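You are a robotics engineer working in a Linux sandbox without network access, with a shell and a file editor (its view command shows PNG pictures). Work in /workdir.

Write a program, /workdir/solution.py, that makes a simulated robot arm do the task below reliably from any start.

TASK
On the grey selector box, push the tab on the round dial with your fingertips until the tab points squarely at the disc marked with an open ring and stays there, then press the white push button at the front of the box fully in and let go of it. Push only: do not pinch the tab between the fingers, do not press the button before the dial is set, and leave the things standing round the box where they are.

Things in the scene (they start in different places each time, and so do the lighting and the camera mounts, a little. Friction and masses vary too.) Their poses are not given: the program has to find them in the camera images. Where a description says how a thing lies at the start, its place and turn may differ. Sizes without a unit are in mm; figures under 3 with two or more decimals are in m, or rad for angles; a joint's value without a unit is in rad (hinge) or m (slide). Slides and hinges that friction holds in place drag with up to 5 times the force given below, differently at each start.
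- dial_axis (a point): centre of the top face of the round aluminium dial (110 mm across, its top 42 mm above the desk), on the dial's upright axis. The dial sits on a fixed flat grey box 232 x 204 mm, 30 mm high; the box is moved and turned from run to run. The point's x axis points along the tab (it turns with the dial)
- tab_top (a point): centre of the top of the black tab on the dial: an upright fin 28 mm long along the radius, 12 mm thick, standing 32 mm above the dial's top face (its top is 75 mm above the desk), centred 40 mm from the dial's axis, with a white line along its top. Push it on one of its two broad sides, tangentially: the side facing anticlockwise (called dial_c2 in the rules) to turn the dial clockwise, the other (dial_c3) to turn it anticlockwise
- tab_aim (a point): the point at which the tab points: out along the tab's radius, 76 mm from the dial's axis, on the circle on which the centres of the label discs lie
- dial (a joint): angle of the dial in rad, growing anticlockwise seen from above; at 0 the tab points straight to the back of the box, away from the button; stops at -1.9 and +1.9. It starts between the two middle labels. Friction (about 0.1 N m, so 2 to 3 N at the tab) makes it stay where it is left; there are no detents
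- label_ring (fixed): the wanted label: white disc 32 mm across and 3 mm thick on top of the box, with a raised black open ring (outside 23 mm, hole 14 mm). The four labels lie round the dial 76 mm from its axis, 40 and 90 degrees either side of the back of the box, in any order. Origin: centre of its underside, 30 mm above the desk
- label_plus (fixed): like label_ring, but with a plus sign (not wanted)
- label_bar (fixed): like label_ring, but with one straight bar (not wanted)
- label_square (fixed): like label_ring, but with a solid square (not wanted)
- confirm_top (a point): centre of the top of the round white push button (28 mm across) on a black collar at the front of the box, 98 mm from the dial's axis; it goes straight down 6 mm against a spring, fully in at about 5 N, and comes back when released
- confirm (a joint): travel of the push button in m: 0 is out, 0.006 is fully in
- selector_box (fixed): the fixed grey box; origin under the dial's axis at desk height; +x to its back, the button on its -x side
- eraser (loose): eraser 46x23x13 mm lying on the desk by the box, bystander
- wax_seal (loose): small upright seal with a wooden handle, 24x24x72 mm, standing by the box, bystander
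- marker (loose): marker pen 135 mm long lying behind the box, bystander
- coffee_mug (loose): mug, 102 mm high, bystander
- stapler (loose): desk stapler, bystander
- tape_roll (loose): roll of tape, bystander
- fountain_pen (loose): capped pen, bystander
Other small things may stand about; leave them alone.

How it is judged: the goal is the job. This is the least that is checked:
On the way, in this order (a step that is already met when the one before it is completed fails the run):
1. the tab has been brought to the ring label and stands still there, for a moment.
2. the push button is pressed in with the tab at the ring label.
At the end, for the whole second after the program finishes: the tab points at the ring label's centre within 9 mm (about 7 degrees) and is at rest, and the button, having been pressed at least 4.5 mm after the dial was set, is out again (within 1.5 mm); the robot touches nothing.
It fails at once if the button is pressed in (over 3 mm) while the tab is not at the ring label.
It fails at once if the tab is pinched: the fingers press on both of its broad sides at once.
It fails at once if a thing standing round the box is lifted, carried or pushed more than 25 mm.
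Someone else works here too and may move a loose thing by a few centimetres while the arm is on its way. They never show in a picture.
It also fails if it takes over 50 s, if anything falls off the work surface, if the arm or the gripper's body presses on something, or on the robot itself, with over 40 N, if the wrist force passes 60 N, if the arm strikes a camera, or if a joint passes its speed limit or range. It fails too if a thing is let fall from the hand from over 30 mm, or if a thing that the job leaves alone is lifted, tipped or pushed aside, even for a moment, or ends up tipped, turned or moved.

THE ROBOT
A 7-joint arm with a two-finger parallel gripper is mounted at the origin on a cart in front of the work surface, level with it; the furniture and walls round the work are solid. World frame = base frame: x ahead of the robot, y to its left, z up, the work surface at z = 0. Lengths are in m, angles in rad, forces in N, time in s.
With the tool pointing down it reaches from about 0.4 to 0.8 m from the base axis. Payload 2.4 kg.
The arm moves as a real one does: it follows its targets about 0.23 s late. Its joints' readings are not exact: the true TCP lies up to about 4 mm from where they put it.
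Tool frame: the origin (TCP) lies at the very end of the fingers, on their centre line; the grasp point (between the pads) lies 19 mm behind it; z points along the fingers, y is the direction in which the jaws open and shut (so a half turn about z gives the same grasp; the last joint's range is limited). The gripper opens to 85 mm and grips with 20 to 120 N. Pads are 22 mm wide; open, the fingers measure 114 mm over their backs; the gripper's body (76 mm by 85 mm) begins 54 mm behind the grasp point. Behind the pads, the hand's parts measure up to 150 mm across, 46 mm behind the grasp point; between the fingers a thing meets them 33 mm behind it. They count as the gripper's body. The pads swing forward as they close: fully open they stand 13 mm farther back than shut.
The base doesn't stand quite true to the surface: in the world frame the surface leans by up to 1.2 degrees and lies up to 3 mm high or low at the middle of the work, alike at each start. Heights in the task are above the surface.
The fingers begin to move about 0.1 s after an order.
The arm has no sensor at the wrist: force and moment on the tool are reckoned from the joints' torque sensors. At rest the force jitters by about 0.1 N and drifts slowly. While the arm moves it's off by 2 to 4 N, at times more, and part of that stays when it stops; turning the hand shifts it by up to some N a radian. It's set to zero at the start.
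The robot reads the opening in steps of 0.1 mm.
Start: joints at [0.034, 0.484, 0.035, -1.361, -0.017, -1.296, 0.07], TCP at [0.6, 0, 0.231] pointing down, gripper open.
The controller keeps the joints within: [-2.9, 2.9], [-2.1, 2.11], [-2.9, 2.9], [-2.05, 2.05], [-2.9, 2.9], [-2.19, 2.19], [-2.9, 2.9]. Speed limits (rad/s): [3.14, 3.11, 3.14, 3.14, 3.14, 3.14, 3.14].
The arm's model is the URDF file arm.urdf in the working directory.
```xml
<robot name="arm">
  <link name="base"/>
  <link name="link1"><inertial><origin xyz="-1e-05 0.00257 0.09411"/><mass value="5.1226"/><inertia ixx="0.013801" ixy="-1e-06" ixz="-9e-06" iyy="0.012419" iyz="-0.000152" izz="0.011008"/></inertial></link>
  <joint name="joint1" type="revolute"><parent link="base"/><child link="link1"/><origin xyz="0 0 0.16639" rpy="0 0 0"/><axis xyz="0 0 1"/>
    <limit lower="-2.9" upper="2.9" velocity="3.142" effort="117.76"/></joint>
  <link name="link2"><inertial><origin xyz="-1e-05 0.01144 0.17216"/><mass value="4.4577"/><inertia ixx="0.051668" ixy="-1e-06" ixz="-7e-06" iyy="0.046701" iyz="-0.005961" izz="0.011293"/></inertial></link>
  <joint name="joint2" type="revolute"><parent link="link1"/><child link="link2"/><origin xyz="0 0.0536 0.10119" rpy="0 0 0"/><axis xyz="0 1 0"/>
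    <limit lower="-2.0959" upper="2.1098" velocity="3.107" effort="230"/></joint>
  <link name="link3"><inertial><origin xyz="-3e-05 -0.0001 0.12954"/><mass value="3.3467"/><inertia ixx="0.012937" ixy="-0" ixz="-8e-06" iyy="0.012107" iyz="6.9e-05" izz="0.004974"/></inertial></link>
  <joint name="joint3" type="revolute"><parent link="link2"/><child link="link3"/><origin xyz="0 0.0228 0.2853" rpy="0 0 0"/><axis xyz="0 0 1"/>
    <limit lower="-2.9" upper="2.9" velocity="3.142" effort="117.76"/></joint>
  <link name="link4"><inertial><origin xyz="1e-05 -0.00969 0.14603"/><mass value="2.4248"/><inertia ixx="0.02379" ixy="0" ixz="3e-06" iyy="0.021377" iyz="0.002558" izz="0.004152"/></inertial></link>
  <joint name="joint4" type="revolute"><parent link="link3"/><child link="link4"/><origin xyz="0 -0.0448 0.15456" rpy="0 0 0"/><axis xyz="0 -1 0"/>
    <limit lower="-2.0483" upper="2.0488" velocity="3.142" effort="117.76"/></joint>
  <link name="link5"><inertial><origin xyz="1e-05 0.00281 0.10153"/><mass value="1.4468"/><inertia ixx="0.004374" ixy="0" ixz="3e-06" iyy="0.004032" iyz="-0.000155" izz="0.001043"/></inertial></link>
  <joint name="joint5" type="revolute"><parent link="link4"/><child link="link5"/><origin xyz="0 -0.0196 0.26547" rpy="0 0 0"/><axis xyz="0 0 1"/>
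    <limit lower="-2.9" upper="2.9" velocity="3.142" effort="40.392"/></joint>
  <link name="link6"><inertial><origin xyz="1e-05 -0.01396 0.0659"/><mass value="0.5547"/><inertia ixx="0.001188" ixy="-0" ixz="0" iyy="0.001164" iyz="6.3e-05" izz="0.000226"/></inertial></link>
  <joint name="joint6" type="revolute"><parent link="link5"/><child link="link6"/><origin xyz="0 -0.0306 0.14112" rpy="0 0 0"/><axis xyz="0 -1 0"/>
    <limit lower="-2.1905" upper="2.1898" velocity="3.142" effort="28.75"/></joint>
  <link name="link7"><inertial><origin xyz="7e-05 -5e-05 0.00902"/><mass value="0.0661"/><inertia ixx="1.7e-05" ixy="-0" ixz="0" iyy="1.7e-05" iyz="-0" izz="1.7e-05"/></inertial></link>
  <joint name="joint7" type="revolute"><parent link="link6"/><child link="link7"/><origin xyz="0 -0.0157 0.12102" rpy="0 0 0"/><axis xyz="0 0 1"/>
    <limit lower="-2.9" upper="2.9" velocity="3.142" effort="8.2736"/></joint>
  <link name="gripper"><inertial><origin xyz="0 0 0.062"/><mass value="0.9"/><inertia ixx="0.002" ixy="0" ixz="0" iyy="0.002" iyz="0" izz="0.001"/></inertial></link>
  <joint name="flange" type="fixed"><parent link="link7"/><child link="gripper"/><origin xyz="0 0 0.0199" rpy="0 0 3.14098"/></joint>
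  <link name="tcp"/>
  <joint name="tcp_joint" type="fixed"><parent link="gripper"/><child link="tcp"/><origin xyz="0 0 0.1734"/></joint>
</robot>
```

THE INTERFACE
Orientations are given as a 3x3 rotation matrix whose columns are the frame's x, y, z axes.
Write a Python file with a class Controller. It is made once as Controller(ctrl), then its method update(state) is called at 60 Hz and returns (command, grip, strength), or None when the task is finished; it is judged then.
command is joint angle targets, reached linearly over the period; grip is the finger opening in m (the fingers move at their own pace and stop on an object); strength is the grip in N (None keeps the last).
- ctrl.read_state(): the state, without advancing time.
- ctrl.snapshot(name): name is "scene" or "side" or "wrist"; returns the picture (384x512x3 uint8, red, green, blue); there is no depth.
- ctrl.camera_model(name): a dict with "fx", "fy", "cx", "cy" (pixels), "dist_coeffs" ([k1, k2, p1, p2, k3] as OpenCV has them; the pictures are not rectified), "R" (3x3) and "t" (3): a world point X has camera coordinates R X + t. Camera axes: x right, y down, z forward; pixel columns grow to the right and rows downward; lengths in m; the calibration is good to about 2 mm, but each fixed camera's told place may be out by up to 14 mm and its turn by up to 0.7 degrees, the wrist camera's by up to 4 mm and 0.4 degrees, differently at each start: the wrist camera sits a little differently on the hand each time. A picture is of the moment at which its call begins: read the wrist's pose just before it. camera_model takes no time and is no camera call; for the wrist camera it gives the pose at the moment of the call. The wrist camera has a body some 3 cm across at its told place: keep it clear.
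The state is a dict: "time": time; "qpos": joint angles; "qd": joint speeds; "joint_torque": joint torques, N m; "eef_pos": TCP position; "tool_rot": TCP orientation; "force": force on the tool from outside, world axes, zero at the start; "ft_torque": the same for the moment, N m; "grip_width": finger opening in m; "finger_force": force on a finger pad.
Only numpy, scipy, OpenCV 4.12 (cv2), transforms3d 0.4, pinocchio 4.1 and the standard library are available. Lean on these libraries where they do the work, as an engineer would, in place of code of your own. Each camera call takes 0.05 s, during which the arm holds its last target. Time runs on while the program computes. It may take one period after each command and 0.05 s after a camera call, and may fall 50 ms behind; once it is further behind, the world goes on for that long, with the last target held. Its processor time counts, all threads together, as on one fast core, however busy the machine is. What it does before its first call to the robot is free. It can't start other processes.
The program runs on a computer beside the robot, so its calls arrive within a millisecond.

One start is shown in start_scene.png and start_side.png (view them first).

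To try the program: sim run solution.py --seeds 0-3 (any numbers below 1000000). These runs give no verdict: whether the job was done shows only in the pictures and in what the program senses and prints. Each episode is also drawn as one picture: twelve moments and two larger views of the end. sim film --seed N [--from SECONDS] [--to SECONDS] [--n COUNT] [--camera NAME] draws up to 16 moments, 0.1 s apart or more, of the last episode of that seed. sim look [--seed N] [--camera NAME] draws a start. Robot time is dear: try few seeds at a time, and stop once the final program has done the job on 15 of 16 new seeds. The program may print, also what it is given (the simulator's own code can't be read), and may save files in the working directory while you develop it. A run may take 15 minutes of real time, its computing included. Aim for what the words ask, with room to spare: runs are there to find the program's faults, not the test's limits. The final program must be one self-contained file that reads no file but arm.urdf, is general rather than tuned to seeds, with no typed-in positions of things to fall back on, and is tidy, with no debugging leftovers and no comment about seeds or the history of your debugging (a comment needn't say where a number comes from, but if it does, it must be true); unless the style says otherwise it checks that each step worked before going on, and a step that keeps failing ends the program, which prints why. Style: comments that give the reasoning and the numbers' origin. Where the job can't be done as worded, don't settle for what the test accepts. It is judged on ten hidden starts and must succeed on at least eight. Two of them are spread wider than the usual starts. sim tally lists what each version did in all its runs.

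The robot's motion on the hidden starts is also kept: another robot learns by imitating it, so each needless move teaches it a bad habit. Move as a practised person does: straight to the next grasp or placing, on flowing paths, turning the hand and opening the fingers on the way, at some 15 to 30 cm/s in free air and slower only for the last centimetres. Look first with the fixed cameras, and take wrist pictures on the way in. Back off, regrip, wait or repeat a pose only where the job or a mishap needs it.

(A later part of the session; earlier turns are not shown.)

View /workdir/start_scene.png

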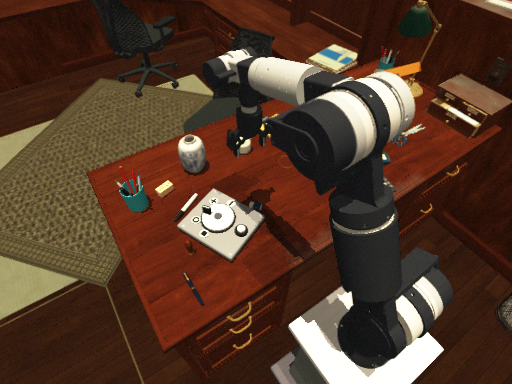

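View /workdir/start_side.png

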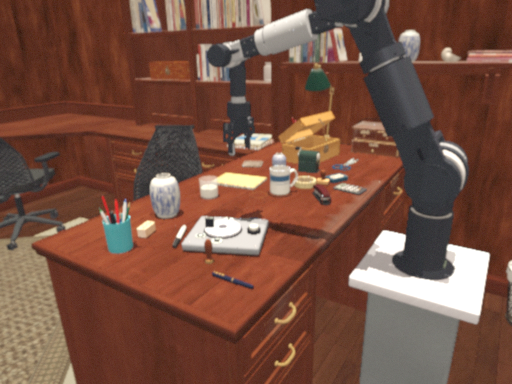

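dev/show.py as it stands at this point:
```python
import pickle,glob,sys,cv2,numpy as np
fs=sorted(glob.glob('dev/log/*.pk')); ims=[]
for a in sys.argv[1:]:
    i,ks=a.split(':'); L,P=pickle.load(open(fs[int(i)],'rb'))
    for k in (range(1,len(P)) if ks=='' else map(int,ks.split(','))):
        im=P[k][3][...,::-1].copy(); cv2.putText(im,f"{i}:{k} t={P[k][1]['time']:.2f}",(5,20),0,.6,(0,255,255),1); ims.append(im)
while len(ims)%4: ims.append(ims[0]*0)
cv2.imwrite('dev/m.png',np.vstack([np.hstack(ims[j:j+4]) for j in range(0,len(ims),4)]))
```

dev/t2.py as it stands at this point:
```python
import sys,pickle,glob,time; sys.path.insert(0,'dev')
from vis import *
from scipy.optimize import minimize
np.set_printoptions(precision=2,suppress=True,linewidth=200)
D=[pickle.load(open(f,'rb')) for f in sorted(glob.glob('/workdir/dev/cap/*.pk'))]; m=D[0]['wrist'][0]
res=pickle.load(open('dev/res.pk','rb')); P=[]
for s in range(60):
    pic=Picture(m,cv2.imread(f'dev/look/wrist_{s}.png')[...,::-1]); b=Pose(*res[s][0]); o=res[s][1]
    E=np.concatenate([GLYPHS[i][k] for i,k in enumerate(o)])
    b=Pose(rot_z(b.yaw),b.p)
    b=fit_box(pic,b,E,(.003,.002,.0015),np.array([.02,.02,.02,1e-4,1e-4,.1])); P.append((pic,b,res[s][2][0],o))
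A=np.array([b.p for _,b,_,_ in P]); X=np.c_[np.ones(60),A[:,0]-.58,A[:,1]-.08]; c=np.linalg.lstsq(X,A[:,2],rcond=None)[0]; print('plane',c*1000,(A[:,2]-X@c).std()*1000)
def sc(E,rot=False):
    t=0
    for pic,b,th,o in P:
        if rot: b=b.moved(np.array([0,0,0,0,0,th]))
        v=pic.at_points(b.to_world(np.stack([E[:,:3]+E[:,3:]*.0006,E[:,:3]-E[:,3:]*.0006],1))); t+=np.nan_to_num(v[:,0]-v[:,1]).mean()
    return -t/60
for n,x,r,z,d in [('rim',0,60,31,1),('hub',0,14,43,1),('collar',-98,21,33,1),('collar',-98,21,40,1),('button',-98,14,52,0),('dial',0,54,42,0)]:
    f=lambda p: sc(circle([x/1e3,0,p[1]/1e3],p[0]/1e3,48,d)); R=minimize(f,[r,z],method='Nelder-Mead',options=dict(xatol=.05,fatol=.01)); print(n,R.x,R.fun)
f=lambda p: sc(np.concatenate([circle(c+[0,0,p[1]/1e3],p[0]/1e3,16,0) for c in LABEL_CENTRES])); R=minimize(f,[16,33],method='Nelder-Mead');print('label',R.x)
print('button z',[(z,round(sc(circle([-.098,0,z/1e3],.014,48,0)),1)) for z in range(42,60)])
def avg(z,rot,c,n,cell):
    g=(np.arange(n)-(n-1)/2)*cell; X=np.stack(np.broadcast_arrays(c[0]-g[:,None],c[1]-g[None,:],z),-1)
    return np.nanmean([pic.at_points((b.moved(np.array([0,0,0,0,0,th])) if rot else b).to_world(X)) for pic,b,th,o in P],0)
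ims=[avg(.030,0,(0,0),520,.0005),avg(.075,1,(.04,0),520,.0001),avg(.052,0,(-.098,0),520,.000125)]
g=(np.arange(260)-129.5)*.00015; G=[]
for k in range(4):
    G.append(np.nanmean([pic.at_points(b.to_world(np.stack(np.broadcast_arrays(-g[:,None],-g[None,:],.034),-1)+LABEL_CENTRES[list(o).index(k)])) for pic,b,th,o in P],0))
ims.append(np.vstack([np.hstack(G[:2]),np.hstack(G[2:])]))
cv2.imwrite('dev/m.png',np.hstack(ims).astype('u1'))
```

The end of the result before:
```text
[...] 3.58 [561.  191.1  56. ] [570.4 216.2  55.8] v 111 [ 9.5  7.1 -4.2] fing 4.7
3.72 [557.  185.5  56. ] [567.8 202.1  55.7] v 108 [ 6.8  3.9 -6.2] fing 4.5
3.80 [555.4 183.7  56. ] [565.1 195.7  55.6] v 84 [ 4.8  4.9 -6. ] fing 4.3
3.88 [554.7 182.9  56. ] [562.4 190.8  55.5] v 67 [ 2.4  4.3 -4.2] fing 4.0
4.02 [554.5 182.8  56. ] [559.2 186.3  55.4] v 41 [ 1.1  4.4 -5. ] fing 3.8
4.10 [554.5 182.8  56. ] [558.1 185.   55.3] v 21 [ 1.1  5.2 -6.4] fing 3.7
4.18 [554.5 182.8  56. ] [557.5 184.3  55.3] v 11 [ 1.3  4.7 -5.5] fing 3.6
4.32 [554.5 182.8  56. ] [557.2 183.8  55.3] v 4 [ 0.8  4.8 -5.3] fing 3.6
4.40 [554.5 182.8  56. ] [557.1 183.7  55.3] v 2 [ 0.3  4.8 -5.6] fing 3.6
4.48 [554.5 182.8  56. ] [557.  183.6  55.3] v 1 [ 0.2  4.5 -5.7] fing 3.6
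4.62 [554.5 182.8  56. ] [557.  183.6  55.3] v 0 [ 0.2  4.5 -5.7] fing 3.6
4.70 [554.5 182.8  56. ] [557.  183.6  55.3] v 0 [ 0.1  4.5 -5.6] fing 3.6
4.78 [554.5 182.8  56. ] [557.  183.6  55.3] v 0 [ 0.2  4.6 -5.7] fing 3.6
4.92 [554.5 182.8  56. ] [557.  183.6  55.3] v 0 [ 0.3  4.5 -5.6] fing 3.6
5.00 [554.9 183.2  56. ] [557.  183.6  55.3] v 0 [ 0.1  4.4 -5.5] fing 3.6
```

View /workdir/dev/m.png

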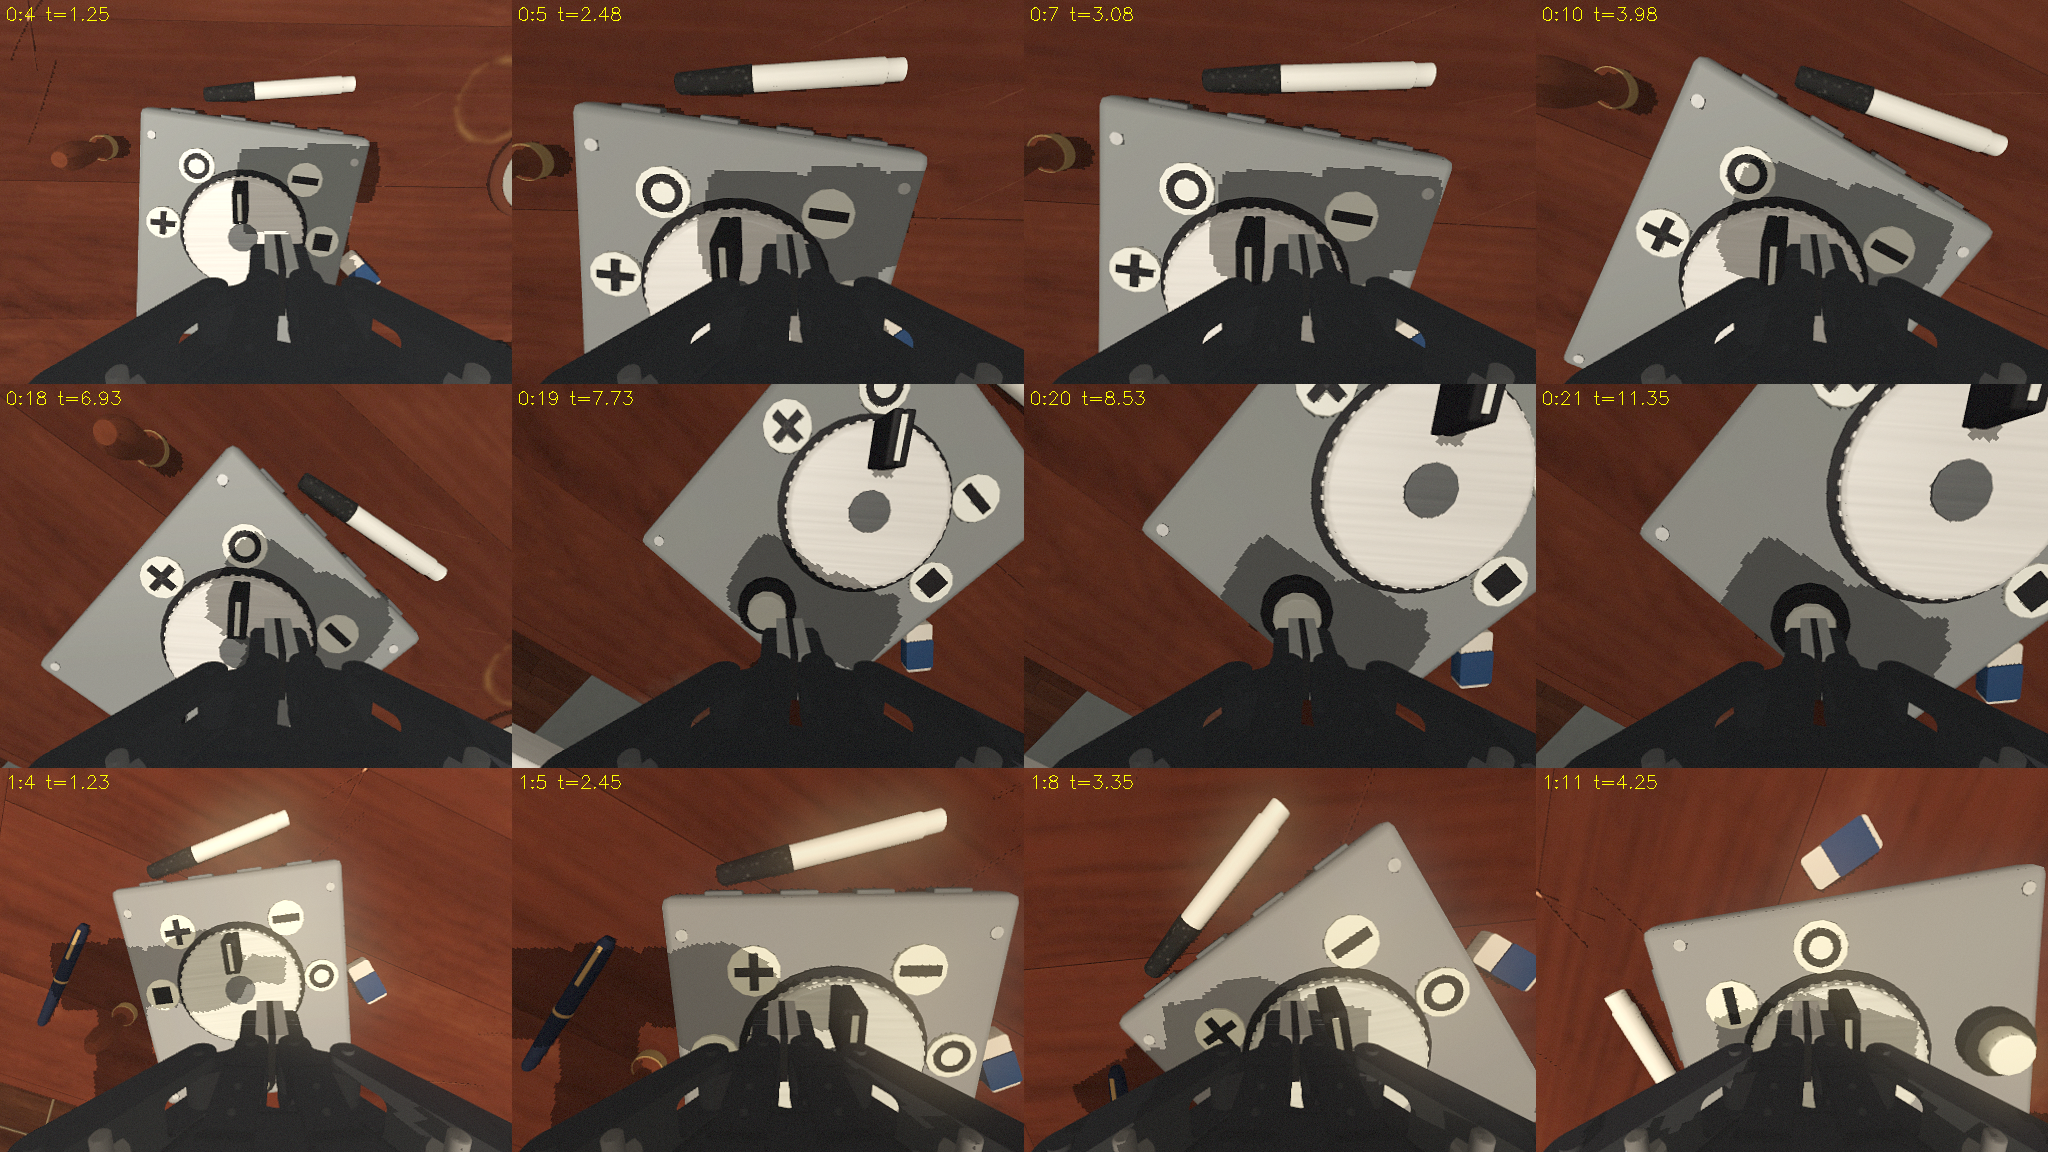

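```bash
cd /workdir; cat > dev/lag.py <<'E'
import pickle,glob,numpy as np
from scipy.optimize import minimize
L,P=pickle.load(open(sorted(glob.glob('dev/log/*.pk'))[1],'rb'))
t=np.array([s['time'] for s,_,_ in L]); q=np.array([s['qpos'] for s,_,_ in L]); c=np.array([x for _,x,_ in L]); tc=np.array([x for _,_,x in L])+1/60
k=t<2.5; tau=np.arange(0,.8,.004)
for j in range(7):
    def f(p):
        w=np.where(tau>p[0],np.exp(-(tau-p[0])/p[1]),0)*np.clip((tau-p[0])/.004,0,1); w/=w.sum()
        return np.std(np.interp(t[k,None]-tau,tc,c[:,j])@w-q[k,j])
    R=minimize(f,[.12,.1],method='Nelder-Mead'); print(j,R.x,R.fun,np.ptp(q[k,j]))
ff=np.array([s['finger_force'] for s,_,_ in L]); print(ff[t<2.9].max(), ff[(t>2.9)&(t<3.3)].round(2), ff[(t>9.5)&(t<11)].round(2))
E
python dev/lag.py; grep -n "" dev/vis.py | sed -n '14,30p'
```

```text
0 [0.09237835 0.13204099] 0.0008341906825640058 0.45640426506432863
1 [0.11770774 0.1195719 ] 0.000458129304261612 0.18866452096103764
2 [0.1661344  0.82358942] 0.00025744913186358037 0.0030122591357186965
3 [0.08213234 0.14063659] 0.0005199535778177885 0.1842705536841076
4 [0.13893635 0.28311641] 0.0003007124051000346 0.010120934950685681
5 [0.07856154 0.14983921] 0.0006417953120243836 0.3641485643035398
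6 [0.06887881 0.16611877] 0.00011935478923792784 0.059157659784650096
0.0 [0.   0.   0.   0.   0.   0.   0.   0.   0.   3.97 3.94 3.91 3.94 4.
 4.07 4.14 4.23 4.32 4.42 4.46] [ 0.    0.    0.    0.    0.    0.    0.    0.    0.    0.    0.    0.
  0.    0.    0.    0.    0.    0.    0.    0.    0.    0.    0.    0.
  0.    0.    0.67  0.7   0.73  0.76  0.79  0.83  0.86  0.9   0.93  0.97
  1.01  1.05  1.08  1.12  1.16  1.2   1.24  1.27  1.31  1.35  1.39  1.43
  1.47  1.51  1.54  1.58  1.62  1.66  1.7   1.73  1.77  1.81  1.85  1.89
  1.93  1.96  2.    2.04  2.08  2.12  2.16  2.19  2.23  2.27  2.31  2.35
  2.38  3.92  5.41  6.67  7.48  7.98  8.44  8.81  9.23  9.65 10.08 10.47
 10.82 11.12 11.37 11.58 11.75]
14:# ---- The selector box, in its own frame (origin under the dial's axis, +x to its back) ----
15:# Given in the task:
16:BOX_TOP, LABEL_TOP, DIAL_TOP, TAB_TOP = 0.030, 0.033, 0.042, 0.075
17:DIAL_RADIUS, LABEL_RADIUS, BUTTON_RADIUS = 0.055, 0.016, 0.014
18:TAB_CIRCLE, TAB_THICKNESS = 0.040, 0.012
19:LABEL_CIRCLE, LABEL_ANGLES = 0.076, np.radians([-90, -40, 40, 90])
20:BUTTON_X, BUTTON_TRAVEL = -0.098, 0.006
21:DIAL_STOP = 1.9
22:# Measured in wrist pictures:
23:BOX_FRONT, BOX_BACK, BOX_SIDE = -0.128, 0.104, 0.102
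24:RIM_RADIUS, HUB_RADIUS, COLLAR_RADIUS = 0.0605, 0.014, 0.023
25:RIM_TOP, HUB_TOP, GLYPH_TOP, COLLAR_MIDDLE, BUTTON_TOP = 0.032, 0.044, 0.034, 0.035, 0.0505
26:
27:
28:def rot_z(angle):
29:    return Rotation.from_rotvec(np.multiply.outer(angle, [0, 0, 1.0])).as_matrix()
30:
```

```bash
cd /workdir; cat > solution.py <<'E'
"""Turn the selector's dial to the ring label with shut fingers, then press its button.

The scene camera finds the box. The wrist camera fits an edge model of the box in every picture
it takes and reads the labels and the tab against that fit, so the angle still to be turned does
not depend on how well the camera or the arm is calibrated. The fingertips come down beside the
tab and swing about the dial's axis, the hand turning with them so that a finger's back stays
flat on the tab. The button is pressed by feel, once a picture has confirmed the dial.

Units are m, rad, N and s.
"""
import itertools
from collections import namedtuple

import cv2
import numpy as np
import pinocchio as pin
from scipy.ndimage import maximum_filter
from scipy.optimize import brentq, lsq_linear
from scipy.spatial.transform import Rotation

cv2.setNumThreads(1)  # processor time is charged for all threads together

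# ---- The selector box, in its own frame (origin under the dial's axis, +x to its back) ----
# From the task:
BOX_TOP, LABEL_TOP, DIAL_TOP, TAB_TOP = 0.030, 0.033, 0.042, 0.075
DIAL_RADIUS, LABEL_RADIUS, TAB_CIRCLE = 0.055, 0.016, 0.040
LABEL_CIRCLE, LABEL_ANGLES = 0.076, np.radians([-90, -40, 40, 90])
BUTTON_X, BUTTON_TRAVEL = -0.098, 0.006
DIAL_STOP = 1.9
# Measured in wrist pictures (the rim is the black ring under the dial, the hub its grey middle):
BOX_FRONT, BOX_BACK, BOX_SIDE = -0.128, 0.104, 0.102
RIM_RADIUS, HUB_RADIUS, COLLAR_RADIUS = 0.0605, 0.014, 0.023
RIM_TOP, HUB_TOP, GLYPH_TOP, COLLAR_MIDDLE, BUTTON_TOP = 0.032, 0.044, 0.034, 0.035, 0.0505

# ---- Seeing ----
# The area searched: the arm's downward reach, with a margin.
DESK_LOW, DESK_HIGH = np.array([0.30, -0.45]), np.array([0.90, 0.45])
# A fixed camera's errors (14 mm, and 0.7 degrees at a metre) add up to under 30 mm.
SCENE_ERROR = 0.04
# How far a pose may be out (x, y, z, roll, pitch, yaw): when first found, and between pictures.
FIRST_SPREAD = np.array([0.02, 0.02, 0.005, 0.008, 0.008, 0.1])
TRACK_SPREAD = np.array([0.005, 0.005, 0.002, 0.003, 0.003, 0.02])
# Least scores that are believed; each is about half of what a clear view gives.
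MIN_BOX_AGREEMENT, MIN_TRACK_AGREEMENT = 0.28, 0.2
MIN_RING_AGREEMENT, MIN_RING_LEAD, MIN_TAB_CONTRAST = 0.5, 0.8, 0.15

# ---- Moving ----
PERIOD = 1 / 60
# The arm's 0.23 s lag was measured as 0.09 s of dead time and a first-order lag of 0.14 s.
# Leading the targets by a little less than the latter cancels most of it without overshoot.
LEAD = 0.10
LAG = 0.23 - LEAD
PEAK_SPEED, PEAK_TURN = 0.30, 2.0  # in free air; the joints' limit is 3.1 rad/s
# Joint 7 stops at 2.9; this bounds the hand's turn from the arm's plane, with room to spare.
HAND_TURN_LIMIT = 2.7
# The fingertips push 13 mm above the dial and 20 mm below the tab's top, a little outside its
# middle for leverage. Touching it, the TCP is 18 mm from the tab's mid-plane (measured).
PUSH_HEIGHT, PUSH_RADIUS, PUSH_OFFSET = 0.055, 0.042, 0.018
FINGER_HALF_WIDTH = 0.013
# They land this angle short of the tab: a gap of 9 mm or more, twice the wrist camera's error.
LANDING_GAP = 0.32
CLEAR_HEIGHT, CROSS_HEIGHT, VIEW_HEIGHT = TAB_TOP + 0.010, TAB_TOP + 0.020, 0.17
# The push goes on until the tab is within 2 degrees; beyond 3.5 (half of what the task allows)
# the dial is set again.
PUSH_TOLERANCE, DIAL_TOLERANCE = np.radians(2.0), np.radians(3.5)
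TOUCH = 0.2  # pad force; it reads zero in free air
# The button's spring gives 5 N at most, so 8 N is its end stop. The arm yields about 1 mm under
# 14 N (measured), so a target 0.7 mm beyond the stop presses home with some 14 N.
STOP_FORCE, OVERTRAVEL, FEEL_SPEED = 8.0, 0.0007, 0.025
FORCE_LIMIT = 35.0  # the stiffest dial takes some 15 N; the run fails at 60 N
GRIP_FORCE = 40.0
ATTEMPTS = 3


class JobFailed(Exception):
    """A step could not be done; the message says why."""


def rot_z(angle):
    return Rotation.from_rotvec(np.multiply.outer(angle, [0, 0, 1.0])).as_matrix()


class Pose(namedtuple("Pose", "R p")):
    """A frame in the world: orientation R and origin p."""

    def to_world(self, points):
        return np.asarray(points) @ self.R.T + self.p

    def to_local(self, points):
        return (points - self.p) @ self.R

    def moved(self, step):
        """The frame after a step (shift, then rotation vector) along its own axes."""
        return Pose(self.R @ Rotation.from_rotvec(step[3:]).as_matrix(), self.to_world(step[:3]))

    def step_to(self, other):
        return np.r_[self.to_local(other.p), Rotation.from_matrix(self.R.T @ other.R).as_rotvec()]

    @property
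    def yaw(self):
        return np.arctan2(self.R[1, 0], self.R[0, 0])


# ---- Edge model of the box: rows of (point, normal), the normal leading from dark to bright ----
def circle(centre, radius, count, dark_inside):
    a = np.linspace(0, 2 * np.pi, count, endpoint=False)
    out = np.c_[np.cos(a), np.sin(a), np.zeros(count)]
    return np.c_[centre + radius * out, out if dark_inside else -out]


def outline(corners, z, spacing, dark_inside):
    """Edges of a level polygon whose corners are listed anticlockwise."""
    corners, rows = np.array(corners, float), []
    for a, b in zip(corners, np.roll(corners, -1, axis=0)):
        length = np.linalg.norm(b - a)
        count = max(1, round(length / spacing))
        normal = np.array([b[1] - a[1], a[0] - b[0], 0]) / (length if dark_inside else -length)
        rows += [np.r_[a + (b - a) * (k + 0.5) / count, z, normal] for k in range(count)]
    return np.array(rows)


def rectangle(x0, x1, half_y):
    return [(x0, -half_y), (x1, -half_y), (x1, half_y), (x0, half_y)]


def glyph_edges():
    """Ring (sizes from the task), plus, bar and square (measured), about a label's centre."""
    top, w, arm = np.array([0, 0, GLYPH_TOP]), 0.0026, 0.0115
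    plus = [(arm, -w), (arm, w), (w, w), (w, arm), (-w, arm), (-w, w),
            (-arm, w), (-arm, -w), (-w, -w), (-w, -arm), (w, -arm), (w, -w)]
    shapes = plus, rectangle(-0.0032, 0.0032, 0.012), rectangle(-0.0084, 0.0084, 0.0084)
    ring = np.r_[circle(top, 0.0115, 16, True), circle(top, 0.007, 16, False)]
    return [ring] + [outline(shape, GLYPH_TOP, 0.003, True) for shape in shapes]


LABEL_CENTRES = LABEL_CIRCLE * rot_z(LABEL_ANGLES)[:, :, 0]
RING = 0  # its index among the kinds of glyph
GLYPHS = [[edges + np.r_[centre, 0, 0, 0] for edges in glyph_edges()] for centre in LABEL_CENTRES]
ORDERS = np.array(list(itertools.permutations(range(4))))
DIAL_EDGES = np.r_[circle([0, 0, RIM_TOP], RIM_RADIUS, 60, True),
                   circle([0, 0, HUB_TOP], HUB_RADIUS, 24, True)]
ROUND_EDGES = np.concatenate(
    [DIAL_EDGES, circle([BUTTON_X, 0, COLLAR_MIDDLE], COLLAR_RADIUS, 20, True)]
    + [circle(centre + [0, 0, LABEL_TOP], LABEL_RADIUS, 16, False) for centre in LABEL_CENTRES])
# The box's own outline is rounded off, so it serves for the search but not for the fine fit.
SEARCH_EDGES = np.r_[
    ROUND_EDGES, outline(rectangle(BOX_FRONT, BOX_BACK, BOX_SIDE), BOX_TOP - 0.003, 0.01, False)]


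def fine_edges(order):
    """The sharp edges of a box whose labels carry the glyphs in this order."""
    return np.concatenate([ROUND_EDGES] + [GLYPHS[place][kind] for place, kind in enumerate(order)])


class Picture:
    """One camera picture together with the camera's pose at that moment."""

    def __init__(self, model, image):
        self.R, self.t = np.asarray(model["R"]), np.asarray(model["t"])
        self.K = np.array([[model["fx"], 0, model["cx"]], [0, model["fy"], model["cy"]], [0, 0, 1]])
        self.distortion = np.asarray(model["dist_coeffs"], float)
        self.eye = -self.R.T @ self.t
        # The red-brown desk is dark in the blue channel, and the grey box is not.
        self.blue = cv2.GaussianBlur(image[..., 2].astype(np.float32), (0, 0), 0.6)

    def project(self, points):
        """Pixels of world points, and their derivatives with respect to those points."""
        pixels, jacobian = cv2.projectPoints(points.reshape(-1, 3) @ self.R.T + self.t, np.zeros(3),
                                             np.zeros(3), self.K, self.distortion)
        return pixels[:, 0], jacobian[:, 3:6].reshape(-1, 2, 3) @ self.R

    def at_pixels(self, pixels):
        """Brightness at a 2-D array of pixels; NaN outside the picture."""
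        return cv2.remap(self.blue, pixels.astype(np.float32), None, cv2.INTER_LINEAR,
                         borderMode=cv2.BORDER_CONSTANT, borderValue=np.nan)

    def at_points(self, points):
        return self.at_pixels(self.project(points)[0].reshape(*points.shape[:2], 2))

    def top_view(self, corner, shape, cell, z):
        """The plane at height z as a map: rows along x and columns along y from the corner."""
        plane = np.c_[cell * self.R[:, 1], cell * self.R[:, 0], self.R @ np.r_[corner, z] + self.t]
        pixels, _ = cv2.initUndistortRectifyMap(self.K, self.distortion, np.linalg.inv(plane),
                                                np.eye(3), shape[::-1], cv2.CV_32FC2)
        return self.at_pixels(pixels)

    def pixel_size(self, point):
        return np.linalg.norm(point - self.eye) / self.K[0, 0]

    def agreement(self, box, edges):
        """For each edge point, how well the brightness rises along its normal: -1 to 1.

        The slope's direction counts rather than its size, so shadow and glare matter little.
        Flat or unseen places give about 0: the 12 grey levels added swamp the noise."""
        pixels, jacobian = self.project(box.to_world(edges[:, :3]))
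        across = edges[:, 3:] @ box.R.T * max(0.001, 0.8 * self.pixel_size(box.p))
        along = np.cross(box.R[:, 2], across)
        offsets = np.einsum("nij,knj->nki", jacobian, [across, -across, along, -along])
        v = self.at_pixels(pixels[:, None] + offsets)
        rise, side = v[:, 0] - v[:, 1], v[:, 2] - v[:, 3]
        return np.nan_to_num(rise / (np.hypot(rise, side) + 12))


def fit_box(picture, box, edges, reaches, spread):
    """Refine the box's pose so that its edges fall on the picture's.

    Each round looks along the normals, as far as its reach, for the steepest rise, then makes a
    robust least-squares step, which ignores edges hidden by the hand or the tab. spread ties the
    pose loosely to where it started, to settle whatever the picture leaves open."""
    start, pixel = box, picture.pixel_size(box.p)
    points, normals = edges[:, :3], edges[:, 3:]
    for reach in np.maximum(reaches, 1.5 * pixel):
        pixels, jacobian = picture.project(box.to_world(points))
        offsets = np.linspace(-reach, reach, 2 * int(2 * reach / pixel) + 3)
        direction = np.einsum("nij,nj->ni", jacobian, normals @ box.R.T)
        profile = picture.at_pixels(pixels[:, None] + offsets[:, None] * direction[:, None])
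        slope, offsets = np.nan_to_num(profile[:, 2:] - profile[:, :-2]), offsets[1:-1]
        peak = (slope * (1 - 0.5 * (offsets / reach) ** 2)).argmax(1)  # near edges are preferred
        around = np.abs(np.arange(len(offsets)) - peak[:, None]) <= 2
        mass = np.maximum(slope, 0) ** 2 * around + 1e-9
        found = mass @ offsets / mass.sum(1)
        strength = np.clip((slope[np.arange(len(peak)), peak] - 6) / 15, 0, 1)  # 6: noise level
        # A point that is raised seems to slide away from the camera within its own plane.
        ray = points - box.to_local(picture.eye)
        seen = normals - np.outer((normals * ray).sum(1) / ray[:, 2], [0, 0, 1])
        gradient = np.c_[seen, np.cross(points, seen)]
        step, scale = np.zeros(6), max(reach / 3, 0.6 * pixel)
        pull = box.step_to(start) / spread ** 2
        for _ in range(4):
            weight = strength / (1 + ((found - gradient @ step) / scale) ** 2) ** 2 / scale ** 2
            weighted = gradient.T * weight
            step = np.linalg.solve(weighted @ gradient + np.diag(spread ** -2.0),
                                   weighted @ found + pull)
        box = box.moved(step)
    return box


def best_peaks(score, separation, count):
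    """Indices of the highest local maxima of an array."""
    peaks = np.argwhere(score == maximum_filter(score, separation))
    return peaks[np.argsort(-score[tuple(peaks.T)])[:count]]


def find_box(picture, low, high, candidates):
    """The box's pose within an area of the desk, or None if it is not seen there.

    The dial looks the same at every turn of the box, so it is found first, as a pattern of
    slopes in a top view. At the best places the whole box is then tried at all turns."""
    cell, half = 0.002, 34
    shape = tuple(int(n) + 2 * half + 1 for n in (high - low) / cell)

    def slopes(view):
        g = np.nan_to_num(np.dstack([cv2.Sobel(view, -1, 1, 0), cv2.Sobel(view, -1, 0, 1)]))
        return g / (np.linalg.norm(g, axis=2, keepdims=True) + 40)

    radius = cell * np.hypot(*np.ogrid[-half:half + 1, -half:half + 1])
    dark = (radius < HUB_RADIUS) | ((radius > DIAL_RADIUS) & (radius < RIM_RADIUS))
    dial = cv2.GaussianBlur(np.where(dark, 0, 200).astype(np.float32), (0, 0), 0.7)
    view = picture.top_view(low - half * cell, shape, cell, (RIM_TOP + HUB_TOP) / 2)
    match = cv2.matchTemplate(slopes(view), slopes(dial), cv2.TM_CCORR)

    turns = rot_z(np.radians(np.arange(-180, 180, 4)))
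    sparse = SEARCH_EDGES[len(DIAL_EDGES)::2].reshape(-1, 2, 3)
    turned = np.einsum("kij,nmj->knmi", turns, sparse).reshape(-1, 6)
    best, best_score = None, MIN_BOX_AGREEMENT
    for peak in best_peaks(match, 15, candidates):
        centre = np.r_[low + peak * cell, 0]
        by_turn = picture.agreement(Pose(np.eye(3), centre), turned).reshape(len(turns), -1).mean(1)
        for turn in turns[best_peaks(by_turn, 7, 2)[:, 0]]:
            box = fit_box(picture, Pose(turn, centre), SEARCH_EDGES, (0.008, 0.004), FIRST_SPREAD)
            score = picture.agreement(box, SEARCH_EDGES).mean()
            if score > best_score:
                best, best_score = box, score
    return best


def read_labels(picture, box):
    """The order of the glyphs round the dial, or None unless the ring's place is beyond doubt."""
    scores = np.array([[picture.agreement(box, e).mean() for e in place] for place in GLYPHS])
    totals = scores[np.arange(4), ORDERS].sum(1)
    order = ORDERS[totals.argmax()]
    place = list(order).index(RING)
    lead = totals.max() - totals[ORDERS[:, place] != RING].max()
    return order if lead > MIN_RING_LEAD and scores[place, RING] > MIN_RING_AGREEMENT else None


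def read_tab(picture, box, low, high):
    """The dial's angle between low and high, or None if the tab is not seen there.

    The tab's white line is a bright ridge between the two black halves of its top. The tab's
    foot must be dark too, which tells it from a finger pad or from a gap beside the finger."""
    angles = np.arange(low - 0.04, high + 0.04, 0.008)
    top = [(TAB_CIRCLE + r, y, TAB_TOP) for y in (0, -0.0038, 0.0038)
           for r in np.linspace(-0.008, 0.008, 5)]
    foot = [(TAB_CIRCLE + 0.012, y, DIAL_TOP + 0.004) for y in (-0.004, 0, 0.004)]
    values = picture.at_points(box.to_world(np.array(top + foot) @ rot_z(angles).mT))
    line, right, left = np.split(values[:, :len(top)], 3, axis=1)
    # Seen from above, the white line can cover one of the three foot points.
    foot_level = np.median(values[:, len(top):], axis=1, keepdims=True)
    black = np.maximum(np.maximum(left, right), foot_level)
    contrast = np.nan_to_num((line - black) / (line + black + 10)).mean(1)
    peak = contrast.argmax()
    if contrast[peak] < MIN_TAB_CONTRAST or not low <= angles[peak] <= high:
        return None
    weight = np.maximum(contrast - contrast[peak] / 2, 0) * (np.abs(angles - angles[peak]) < 0.06)
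    return weight @ angles / weight.sum()


class Arm:
    """Joint targets for a hand that points down."""

    # Position outweighs tilt, so where the elbow reaches its stop (close to the base) the hand
    # leans a little and the fingertips still arrive.
    WEIGHTS = np.array([1, 1, 1, 0.03, 0.03, 0.1])
    # The spare joint 3 is held near its start, which keeps the elbow up.
    POSTURE = np.array([0, 0, 1e-2, 0, 0, 0, 0])

    def __init__(self, model, q, time):
        self.model, self.data, self.tcp = model, model.createData(), model.getFrameId("tcp")
        self.q, self.rest, self.time = np.array(q), np.array(q), time
        self.limit = np.minimum(model.upperPositionLimit, -model.lowerPositionLimit) - 0.05

    def target(self, position, yaw, time):
        goal, before = rot_z(yaw) @ np.diag([1.0, -1.0, -1.0]), self.q
        for _ in range(2):  # two Gauss-Newton steps suffice from the last period's solution
            jacobian = pin.computeFrameJacobian(self.model, self.data, self.q, self.tcp,
                                                pin.LOCAL_WORLD_ALIGNED)
            hand = pin.updateFramePlacement(self.model, self.data, self.tcp)
            error = np.r_[position - hand.translation, pin.log3(goal @ hand.rotation.T)]
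            A = np.r_[self.WEIGHTS[:, None] * jacobian, np.diag(self.POSTURE), 1e-3 * np.eye(7)]
            b = np.r_[self.WEIGHTS * error, self.POSTURE * (self.rest - self.q), np.zeros(7)]
            self.q = self.q + lsq_linear(A, b, (-self.limit - self.q, self.limit - self.q), "bvls").x
        speed, self.time = (self.q - before) / max(time - self.time, PERIOD), time
        return np.clip(self.q + LEAD * speed, -self.limit, self.limit)


def min_jerk(s):
    """Progress of a minimum-jerk stroke at share s of its time."""
    return s ** 3 * (10 - 15 * s + 6 * s * s)


def stroke_time(amount, peak_rate):
    return 1.875 * abs(amount) / peak_rate  # such a stroke peaks at 1.875 times its mean rate


X, Y, Z, YAW, SWING = range(5)


class Path:
    """The hand's motion as a sum of minimum-jerk strokes.

    Strokes may overlap, so one move flows into the next and a correction is added without a stop.
    Their coordinates are the TCP's position, the hand's yaw, and a swing of both about an upright
    axis through the pivot."""

    def __init__(self, position, yaw):
        self.start, self.pivot = np.r_[position, yaw, 0], np.zeros(3)
        self.begins, self.durations, self.changes = np.zeros(0), np.zeros(0), np.zeros((0, 5))

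    def value(self, time=np.inf):
        """The coordinates at a time; by default, when all strokes are done."""
        share = np.clip((time - self.begins) / self.durations, 0, 1)
        return self.start + min_jerk(share) @ self.changes

    def pose(self, time):
        v = self.value(time)
        return self.pivot + rot_z(v[SWING]) @ (v[:3] - self.pivot), v[YAW] + v[SWING]

    def add(self, begin, duration, axes, amounts):
        change = np.zeros(5)
        change[axes] = amounts
        self.begins, self.durations = np.r_[self.begins, begin], np.r_[self.durations, duration]
        self.changes = np.vstack([self.changes, change])

    def aim(self, begin, duration, axes, goal):
        self.add(begin, duration, axes, goal - self.value()[axes])

    @property
    def end(self):
        return (self.begins + self.durations).max(initial=0)


class Controller:
    """The job is written as generators, which yield once for each control period."""

    def __init__(self, ctrl):
        model = pin.buildModelFromUrdf("arm.urdf")
        self.ctrl, self.state = ctrl, ctrl.read_state()
        self.arm = Arm(model, self.state["qpos"], self.now)
        self.path = Path(self.state["eef_pos"], Pose(self.state["tool_rot"], None).yaw)
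        self.box = self.edges = self.ring = self.tab = None
        self.job = self.run()

    def update(self, state):
        self.state = state
        try:
            next(self.job)
        except StopIteration:
            return None
        time = self.now + PERIOD
        return self.arm.target(*self.path.pose(time), time), 0.0, GRIP_FORCE

    @property
    def now(self):
        return self.ctrl.read_state()["time"]

    @property
    def touching(self):
        return self.state["finger_force"] > TOUCH

    def until(self, time):
        """Follow the path until that time (for one period at least), watching the force."""
        while True:
            yield
            force = np.linalg.norm(self.state["force"])
            if force > FORCE_LIMIT:
                raise JobFailed(f"the hand met a force of {force:.0f} N")
            if self.now >= time:
                return

    def run(self):
        try:
            yield from self.survey()
            yield from self.set_dial()
            yield from self.press_button()
            print(f"Done: tab {np.degrees(self.tab - self.ring):+.1f} degrees from the ring label, "
                  "button pressed and let go.")
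        except JobFailed as reason:
            print(f"Giving up: {reason}.")
            position, yaw = self.path.pose(self.now)
            self.path = Path(position, yaw)
            self.path.aim(self.now, 0.8, [Z], max(position[2], CROSS_HEIGHT))
            while self.now < self.path.end + 2 * LAG:
                yield

    # ---- Looking ----
    def picture(self, name):
        return Picture(self.ctrl.camera_model(name), self.ctrl.snapshot(name))

    def identify(self, anywhere):
        """Find the box, the ring and the tab afresh in a wrist picture; True if all are clear."""
        picture, box = self.picture("wrist"), None
        if self.box is not None:
            box = find_box(picture, self.box.p[:2] - SCENE_ERROR, self.box.p[:2] + SCENE_ERROR, 1)
        if box is None and anywhere:
            box = find_box(picture, DESK_LOW, DESK_HIGH, 2)
        if box is None:
            return False
        self.box, order = box, read_labels(picture, box)
        if order is None:
            return False
        self.edges, self.ring = fine_edges(order), LABEL_ANGLES[list(order).index(RING)]
        self.box = fit_box(picture, box, self.edges, (0.003, 0.002, 0.0015), FIRST_SPREAD)
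        self.tab = read_tab(picture, self.box, -DIAL_STOP, DIAL_STOP)
        return self.tab is not None

    def track(self, expected=None):
        """Update the box's pose and the tab's angle from a wrist picture; True if both are seen.

        The tab is sought near the expected angle, or else where it was last. The window allows
        for the wrist camera's error (4 mm, or 0.1 rad at the tab) and leaves out the fingers."""
        picture = self.picture("wrist")
        box = fit_box(picture, self.box, self.edges, (0.006, 0.003, 0.0015, 0.001), TRACK_SPREAD)
        if picture.agreement(box, self.edges).mean() < MIN_TRACK_AGREEMENT:
            return False
        self.box, expected = box, self.tab if expected is None else expected
        tab = read_tab(picture, box, expected - 0.17, expected + 0.17)
        if tab is not None:
            self.tab = tab
        return tab is not None

    def survey(self):
        """Find the box, the ring and the tab, heading for the box meanwhile if need be."""
        self.box = find_box(self.picture("scene"), DESK_LOW, DESK_HIGH, 2)
        if self.identify(anywhere=True):
            return
        if self.box is None:
            self.box = find_box(self.picture("side"), DESK_LOW, DESK_HIGH, 4)
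        if self.box is None:
            raise JobFailed("no camera sees the selector box")
        yield from self.view_from_above()

    def view_from_above(self):
        """Head for a view of the whole dial, and return as soon as a picture is clear."""
        # With the fingers over the hub's near side they hide neither the labels nor the tab.
        self.fly(self.box.to_world([-HUB_RADIUS, 0, VIEW_HEIGHT]), self.box.yaw)
        while self.now < self.path.end + 1.5:
            yield from self.until(self.now + 0.3)
            if self.identify(anywhere=self.now > self.path.end):
                return
        raise JobFailed("the ring label and the tab cannot be made out")

    # ---- Moving ----
    def fly(self, goal, yaw, share=1.0):
        """Plan one flowing move to a goal; returns the time at which the hand is over it.

        A descent is timed to pass the height that clears the tab only when the sideways move has
        used up that share of its time."""
        path, now = self.path, self.now
        here = path.value(now)
        across = max(0.6, path.end - now, stroke_time(yaw - here[YAW], PEAK_TURN),
                     stroke_time(np.linalg.norm(goal[:2] - here[:2]), PEAK_SPEED))
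        path.aim(now, across, [X, Y, YAW], np.r_[goal[:2], yaw])
        height, clear = path.value()[Z], self.box.p[2] + CLEAR_HEIGHT
        down, wait = max(0.7, stroke_time(height - goal[2], PEAK_SPEED)), 0
        if goal[2] < clear:
            free = max(height - clear, 0) / (height - goal[2])
            wait = max(0, share * across - down * brentq(lambda s: min_jerk(s) - free, 0, 1))
        path.aim(now + wait, down, [Z], goal[2])
        return now + across

    def set_dial(self):
        """Push the tab to the ring; ends on the way to the button, with the dial confirmed."""
        for _ in range(ATTEMPTS):
            way = np.sign(self.ring - self.tab)
            yield from self.land_beside_tab(way)
            yield from self.push_tab(way)
            yield from self.leave_tab(way)
            # The check is made on the way to the button, where the hand hides nothing.
            if abs(self.ring - self.tab) < DIAL_TOLERANCE:
                over = self.fly(self.over_button(), self.path.value()[YAW], share=0.6)
                yield from self.until(over - 0.3)
                if self.track() and abs(self.ring - self.tab) < DIAL_TOLERANCE:
                    return
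            yield from self.until(self.path.end)
            self.path.aim(self.now, 0.6, [Z], self.box.p[2] + CROSS_HEIGHT)
            yield from self.until(self.path.end + LAG)
            if not self.track():
                yield from self.view_from_above()
            if abs(self.ring - self.tab) < DIAL_TOLERANCE:
                yield from self.until(self.fly(self.over_button(), self.path.value()[YAW]))
                return
        raise JobFailed(f"the tab is still {np.degrees(abs(self.ring - self.tab)):.0f} degrees "
                        f"from the ring label after {ATTEMPTS} pushes")

    def landing_pose(self, way):
        """TCP position and hand yaw beside the tab, for turning it that way (+1: anticlockwise).

        The tool's x axis, and with it the camera, points outward along the tab. If joint 7 could
        not follow to the ring, the hand starts turned back and pushes with a finger's edge."""
        final = self.box.yaw + self.ring - np.arctan2(self.box.p[1], self.box.p[0])
        skew = np.clip(final, -HAND_TURN_LIMIT, HAND_TURN_LIMIT) - final
        offset = PUSH_OFFSET + FINGER_HALF_WIDTH * abs(np.sin(skew))
        angle = self.tab - way * LANDING_GAP
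        position = self.box.to_world(rot_z(angle) @ [PUSH_RADIUS, -way * offset, PUSH_HEIGHT])
        return position, self.box.yaw + angle + skew

    def land_beside_tab(self, way):
        """Come down beside the tab, correcting the aim with a close picture on the way."""
        over = self.fly(*self.landing_pose(way))
        yield from self.until(over - 0.25)
        if self.track():
            position, yaw = self.landing_pose(way)
            self.path.aim(self.now, 0.3, [X, Y, Z, YAW], np.r_[position, yaw])
        yield from self.until(self.path.end - 0.25)  # the swing takes over as the descent fades
        if self.state["grip_width"] > 0.003:
            raise JobFailed("the fingers did not shut")

    def push_tab(self, way):
        """Swing the fingertips about the dial's axis until pictures show the tab at the ring.

        The arm gives by some millimetres under the dial's drag, so the swing's end is corrected
        from what is seen. It always errs on the short side: a push cannot be taken back."""
        path = self.path
        path.pivot = self.box.to_world([0, 0, PUSH_HEIGHT])
        swing = max(way * (self.ring - self.tab) - 0.08, 0) + LANDING_GAP - 0.05
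        duration = max(0.5 + 0.6 * swing, stroke_time(swing, PEAK_TURN))
        path.add(self.now, duration, [SWING], way * swing)
        swing_end, deadline = path.end, path.end + 4
        yield from self.until(swing_end - min(0.5, 0.3 * duration))
        while self.now < deadline:
            to_come = way * (path.value()[SWING] - path.value(self.now - LAG)[SWING])
            touching, finger = self.touching, self.box.to_local(self.state["eef_pos"])
            pushed_to = np.arctan2(finger[1], finger[0]) + way * np.arctan2(PUSH_OFFSET, PUSH_RADIUS)
            if self.track(pushed_to if touching else None):
                left = way * (self.ring - self.tab)
                if left < PUSH_TOLERANCE and to_come < 0.01:
                    break
                # Before contact, part of what is to come only closes the gap: never cut it then.
                extra = 0.92 * left - to_come
                if extra > 0.02 or (extra < -0.01 and touching):
                    path.add(self.now, max(0.3, swing_end - self.now), [SWING], way * extra)
            elif self.now > path.end + 0.6:
                break
            yield from self.until(min(self.now + 0.25, max(path.end + LAG, self.now + 0.1)))

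    def leave_tab(self, way):
        """Ease off the tab while rising, and return when a sideways move may begin."""
        now = self.now
        position, yaw = self.path.pose(now)
        self.path = Path(position, yaw)
        # 7 mm undoes the arm's give, so the finger cannot flick the tab as it passes its top.
        back = rot_z(self.box.yaw + self.tab) @ [0, -way * 0.007, 0]
        self.path.add(now, 0.35, [X, Y], back[:2])
        self.path.aim(now, 0.6, [Z], self.box.p[2] + CROSS_HEIGHT)
        yield from self.until(now + 0.3)

    def over_button(self):
        """Where feeling for the button begins: above it by more than the camera's error."""
        return self.box.to_world([BUTTON_X, 0, BUTTON_TOP + 0.007])

    def press_button(self):
        """Press the button home and let it go, looking again if the press did not feel right."""
        for _ in range(ATTEMPTS):
            self.path.aim(self.now, 0.3, [X, Y, Z], self.over_button())
            yield from self.until(self.path.end - 0.2)
            pressed = yield from self.press_home()
            self.path.aim(self.now, 0.55, [Z], self.box.p[2] + CLEAR_HEIGHT)
            yield from self.until(self.path.end + LAG)
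            if pressed and not self.touching:
                return
            if not self.track() or abs(self.ring - self.tab) > DIAL_TOLERANCE:
                raise JobFailed("the press failed, and the dial is no longer seen to be set")
            yield from self.until(self.fly(self.over_button(), self.path.value()[YAW]))
        raise JobFailed(f"the button did not go fully in at {ATTEMPTS} presses")

    def press_home(self):
        """Feel down to the button and push it to its stop; True if it went its whole travel."""
        path, lowest = self.path, self.over_button()[2] - 0.018
        while not self.touching:
            if path.value()[Z] < lowest:
                return False
            path.add(self.now, 0.1, [Z], -FEEL_SPEED * PERIOD)
            yield from self.until(self.now)
        # The wrist force has an offset that changes slowly, so it is taken relative to now.
        top, rest = self.state["eef_pos"][2], self.state["force"][2]
        path.aim(self.now, 0.25, [Z], top - BUTTON_TRAVEL - OVERTRAVEL)
        for _ in range(5):
            yield from self.until(path.end + LAG + 0.1)
            if self.state["force"][2] - rest > STOP_FORCE - 2:
                return top - self.state["eef_pos"][2] > BUTTON_TRAVEL - 0.001
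            path.add(self.now, 0.1, [Z], -OVERTRAVEL)
        return False
E
cat >> dev/wrap.py <<'E'
    def track(s,expected=None):
        st=s.ctrl.read_state(); r=super().track(expected); p=rot_z(-s.tab)@s.box.to_local(st['eef_pos'])
        print(f"  t {st['time']:.2f} seen {r} tab {np.degrees(s.tab):.1f} ring {np.degrees(s.ring):.0f} tcp {(p*1e3).round(1)} pad {st['finger_force']:.1f}")
        return r
    def identify(s,anywhere):
        b=s.box; r=super().identify(anywhere)
        print(f"  t {s.now:.2f} identify {r} scene {None if b is None else b.p.round(3)} box {s.box.p.round(3)} yaw {np.degrees(s.box.yaw):.0f} tab {s.tab and round(np.degrees(s.tab),1)}")
        return r
    def press_home(s):
        r=yield from super().press_home()
        print(f"  t {s.now:.2f} press {r} tcp {(s.box.to_local(s.state['eef_pos'])*1e3).round(1)} pad {s.state['finger_force']:.1f}")
        return r
E
cat > dev/t3.py <<'E'
import sys,pickle,glob,time; sys.path.insert(0,'.')
import solution as S; from solution import *
m=pickle.load(open(sorted(glob.glob('dev/cap/*.pk'))[0],'rb'))['wrist'][0]; res=pickle.load(open('dev/res.pk','rb')); out=[]
for s in range(60):
    pic=Picture(m,cv2.imread(f'dev/look/wrist_{s}.png')[...,::-1]); b=find_box(pic,DESK_LOW,DESK_HIGH,2); o=read_labels(pic,b)
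    b=fit_box(pic,b,fine_edges(o),(.003,.002,.0015),FIRST_SPREAD); t=read_tab(pic,b,-1.9,1.9)
    out.append(None if t is None else round(float(np.degrees(t-res[s][2][0])),1)); assert (o==res[s][1]).all()
print(out)
for f in sorted(glob.glob('dev/log/*.pk'))[:2]:
    L,P=pickle.load(open(f,'rb')); pic=Picture(*P[1][2:]); b=find_box(pic,DESK_LOW,DESK_HIGH,2); E=fine_edges(read_labels(pic,b)); o=[]
    for p in P[1:]:
        pic=Picture(*p[2:]); b=fit_box(pic,b,E,(0.006, 0.003, 0.0015, 0.001),TRACK_SPREAD); t=read_tab(pic,b,-1.9,1.9); o.append(t and round(float(np.degrees(t)),1))
    print(o)
E
python dev/t3.py
```

```text
[-0.2, 0.6, -0.3, 0.1, -0.2, 0.6, 0.4, 0.7, 0.5, 0.1, -0.4, 0.0, 0.8, 0.6, -0.4, -0.2, 0.7, -0.0, 0.3, -0.0, -0.1, 0.6, 0.4, 0.7, 0.2, 0.3, 0.2, -0.4, 0.4, 0.5, 0.3, -0.2, 0.3, 0.5, 0.6, 0.5, 0.4, -0.1, -0.2, 0.2, -0.1, 0.4, 0.2, -0.1, 0.7, -0.1, 0.8, -0.5, -0.0, 0.2, 0.5, 0.6, 0.2, 0.8, 1.0, 0.6, 0.3, 0.6, 0.7, -0.2]
[8.2, 8.1, 8.1, 8.1, 8.1, 8.0, 7.9, 10.2, 18.9, 25.4, 27.3, 27.3, 27.3, 27.7, 35.5, 39.9, 40.2, 40.4, 40.2, None, None, 40.6]
[-0.6, -0.8, -0.7, -0.7, -0.8, -0.7, -0.7, -25.1, -63.2, -91.0, -97.2, -97.8, -97.7, -97.7, -97.4, -97.3, -97.3, -97.2, -97.2, -97.1, -97.2, -97.1, -97.1]
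```

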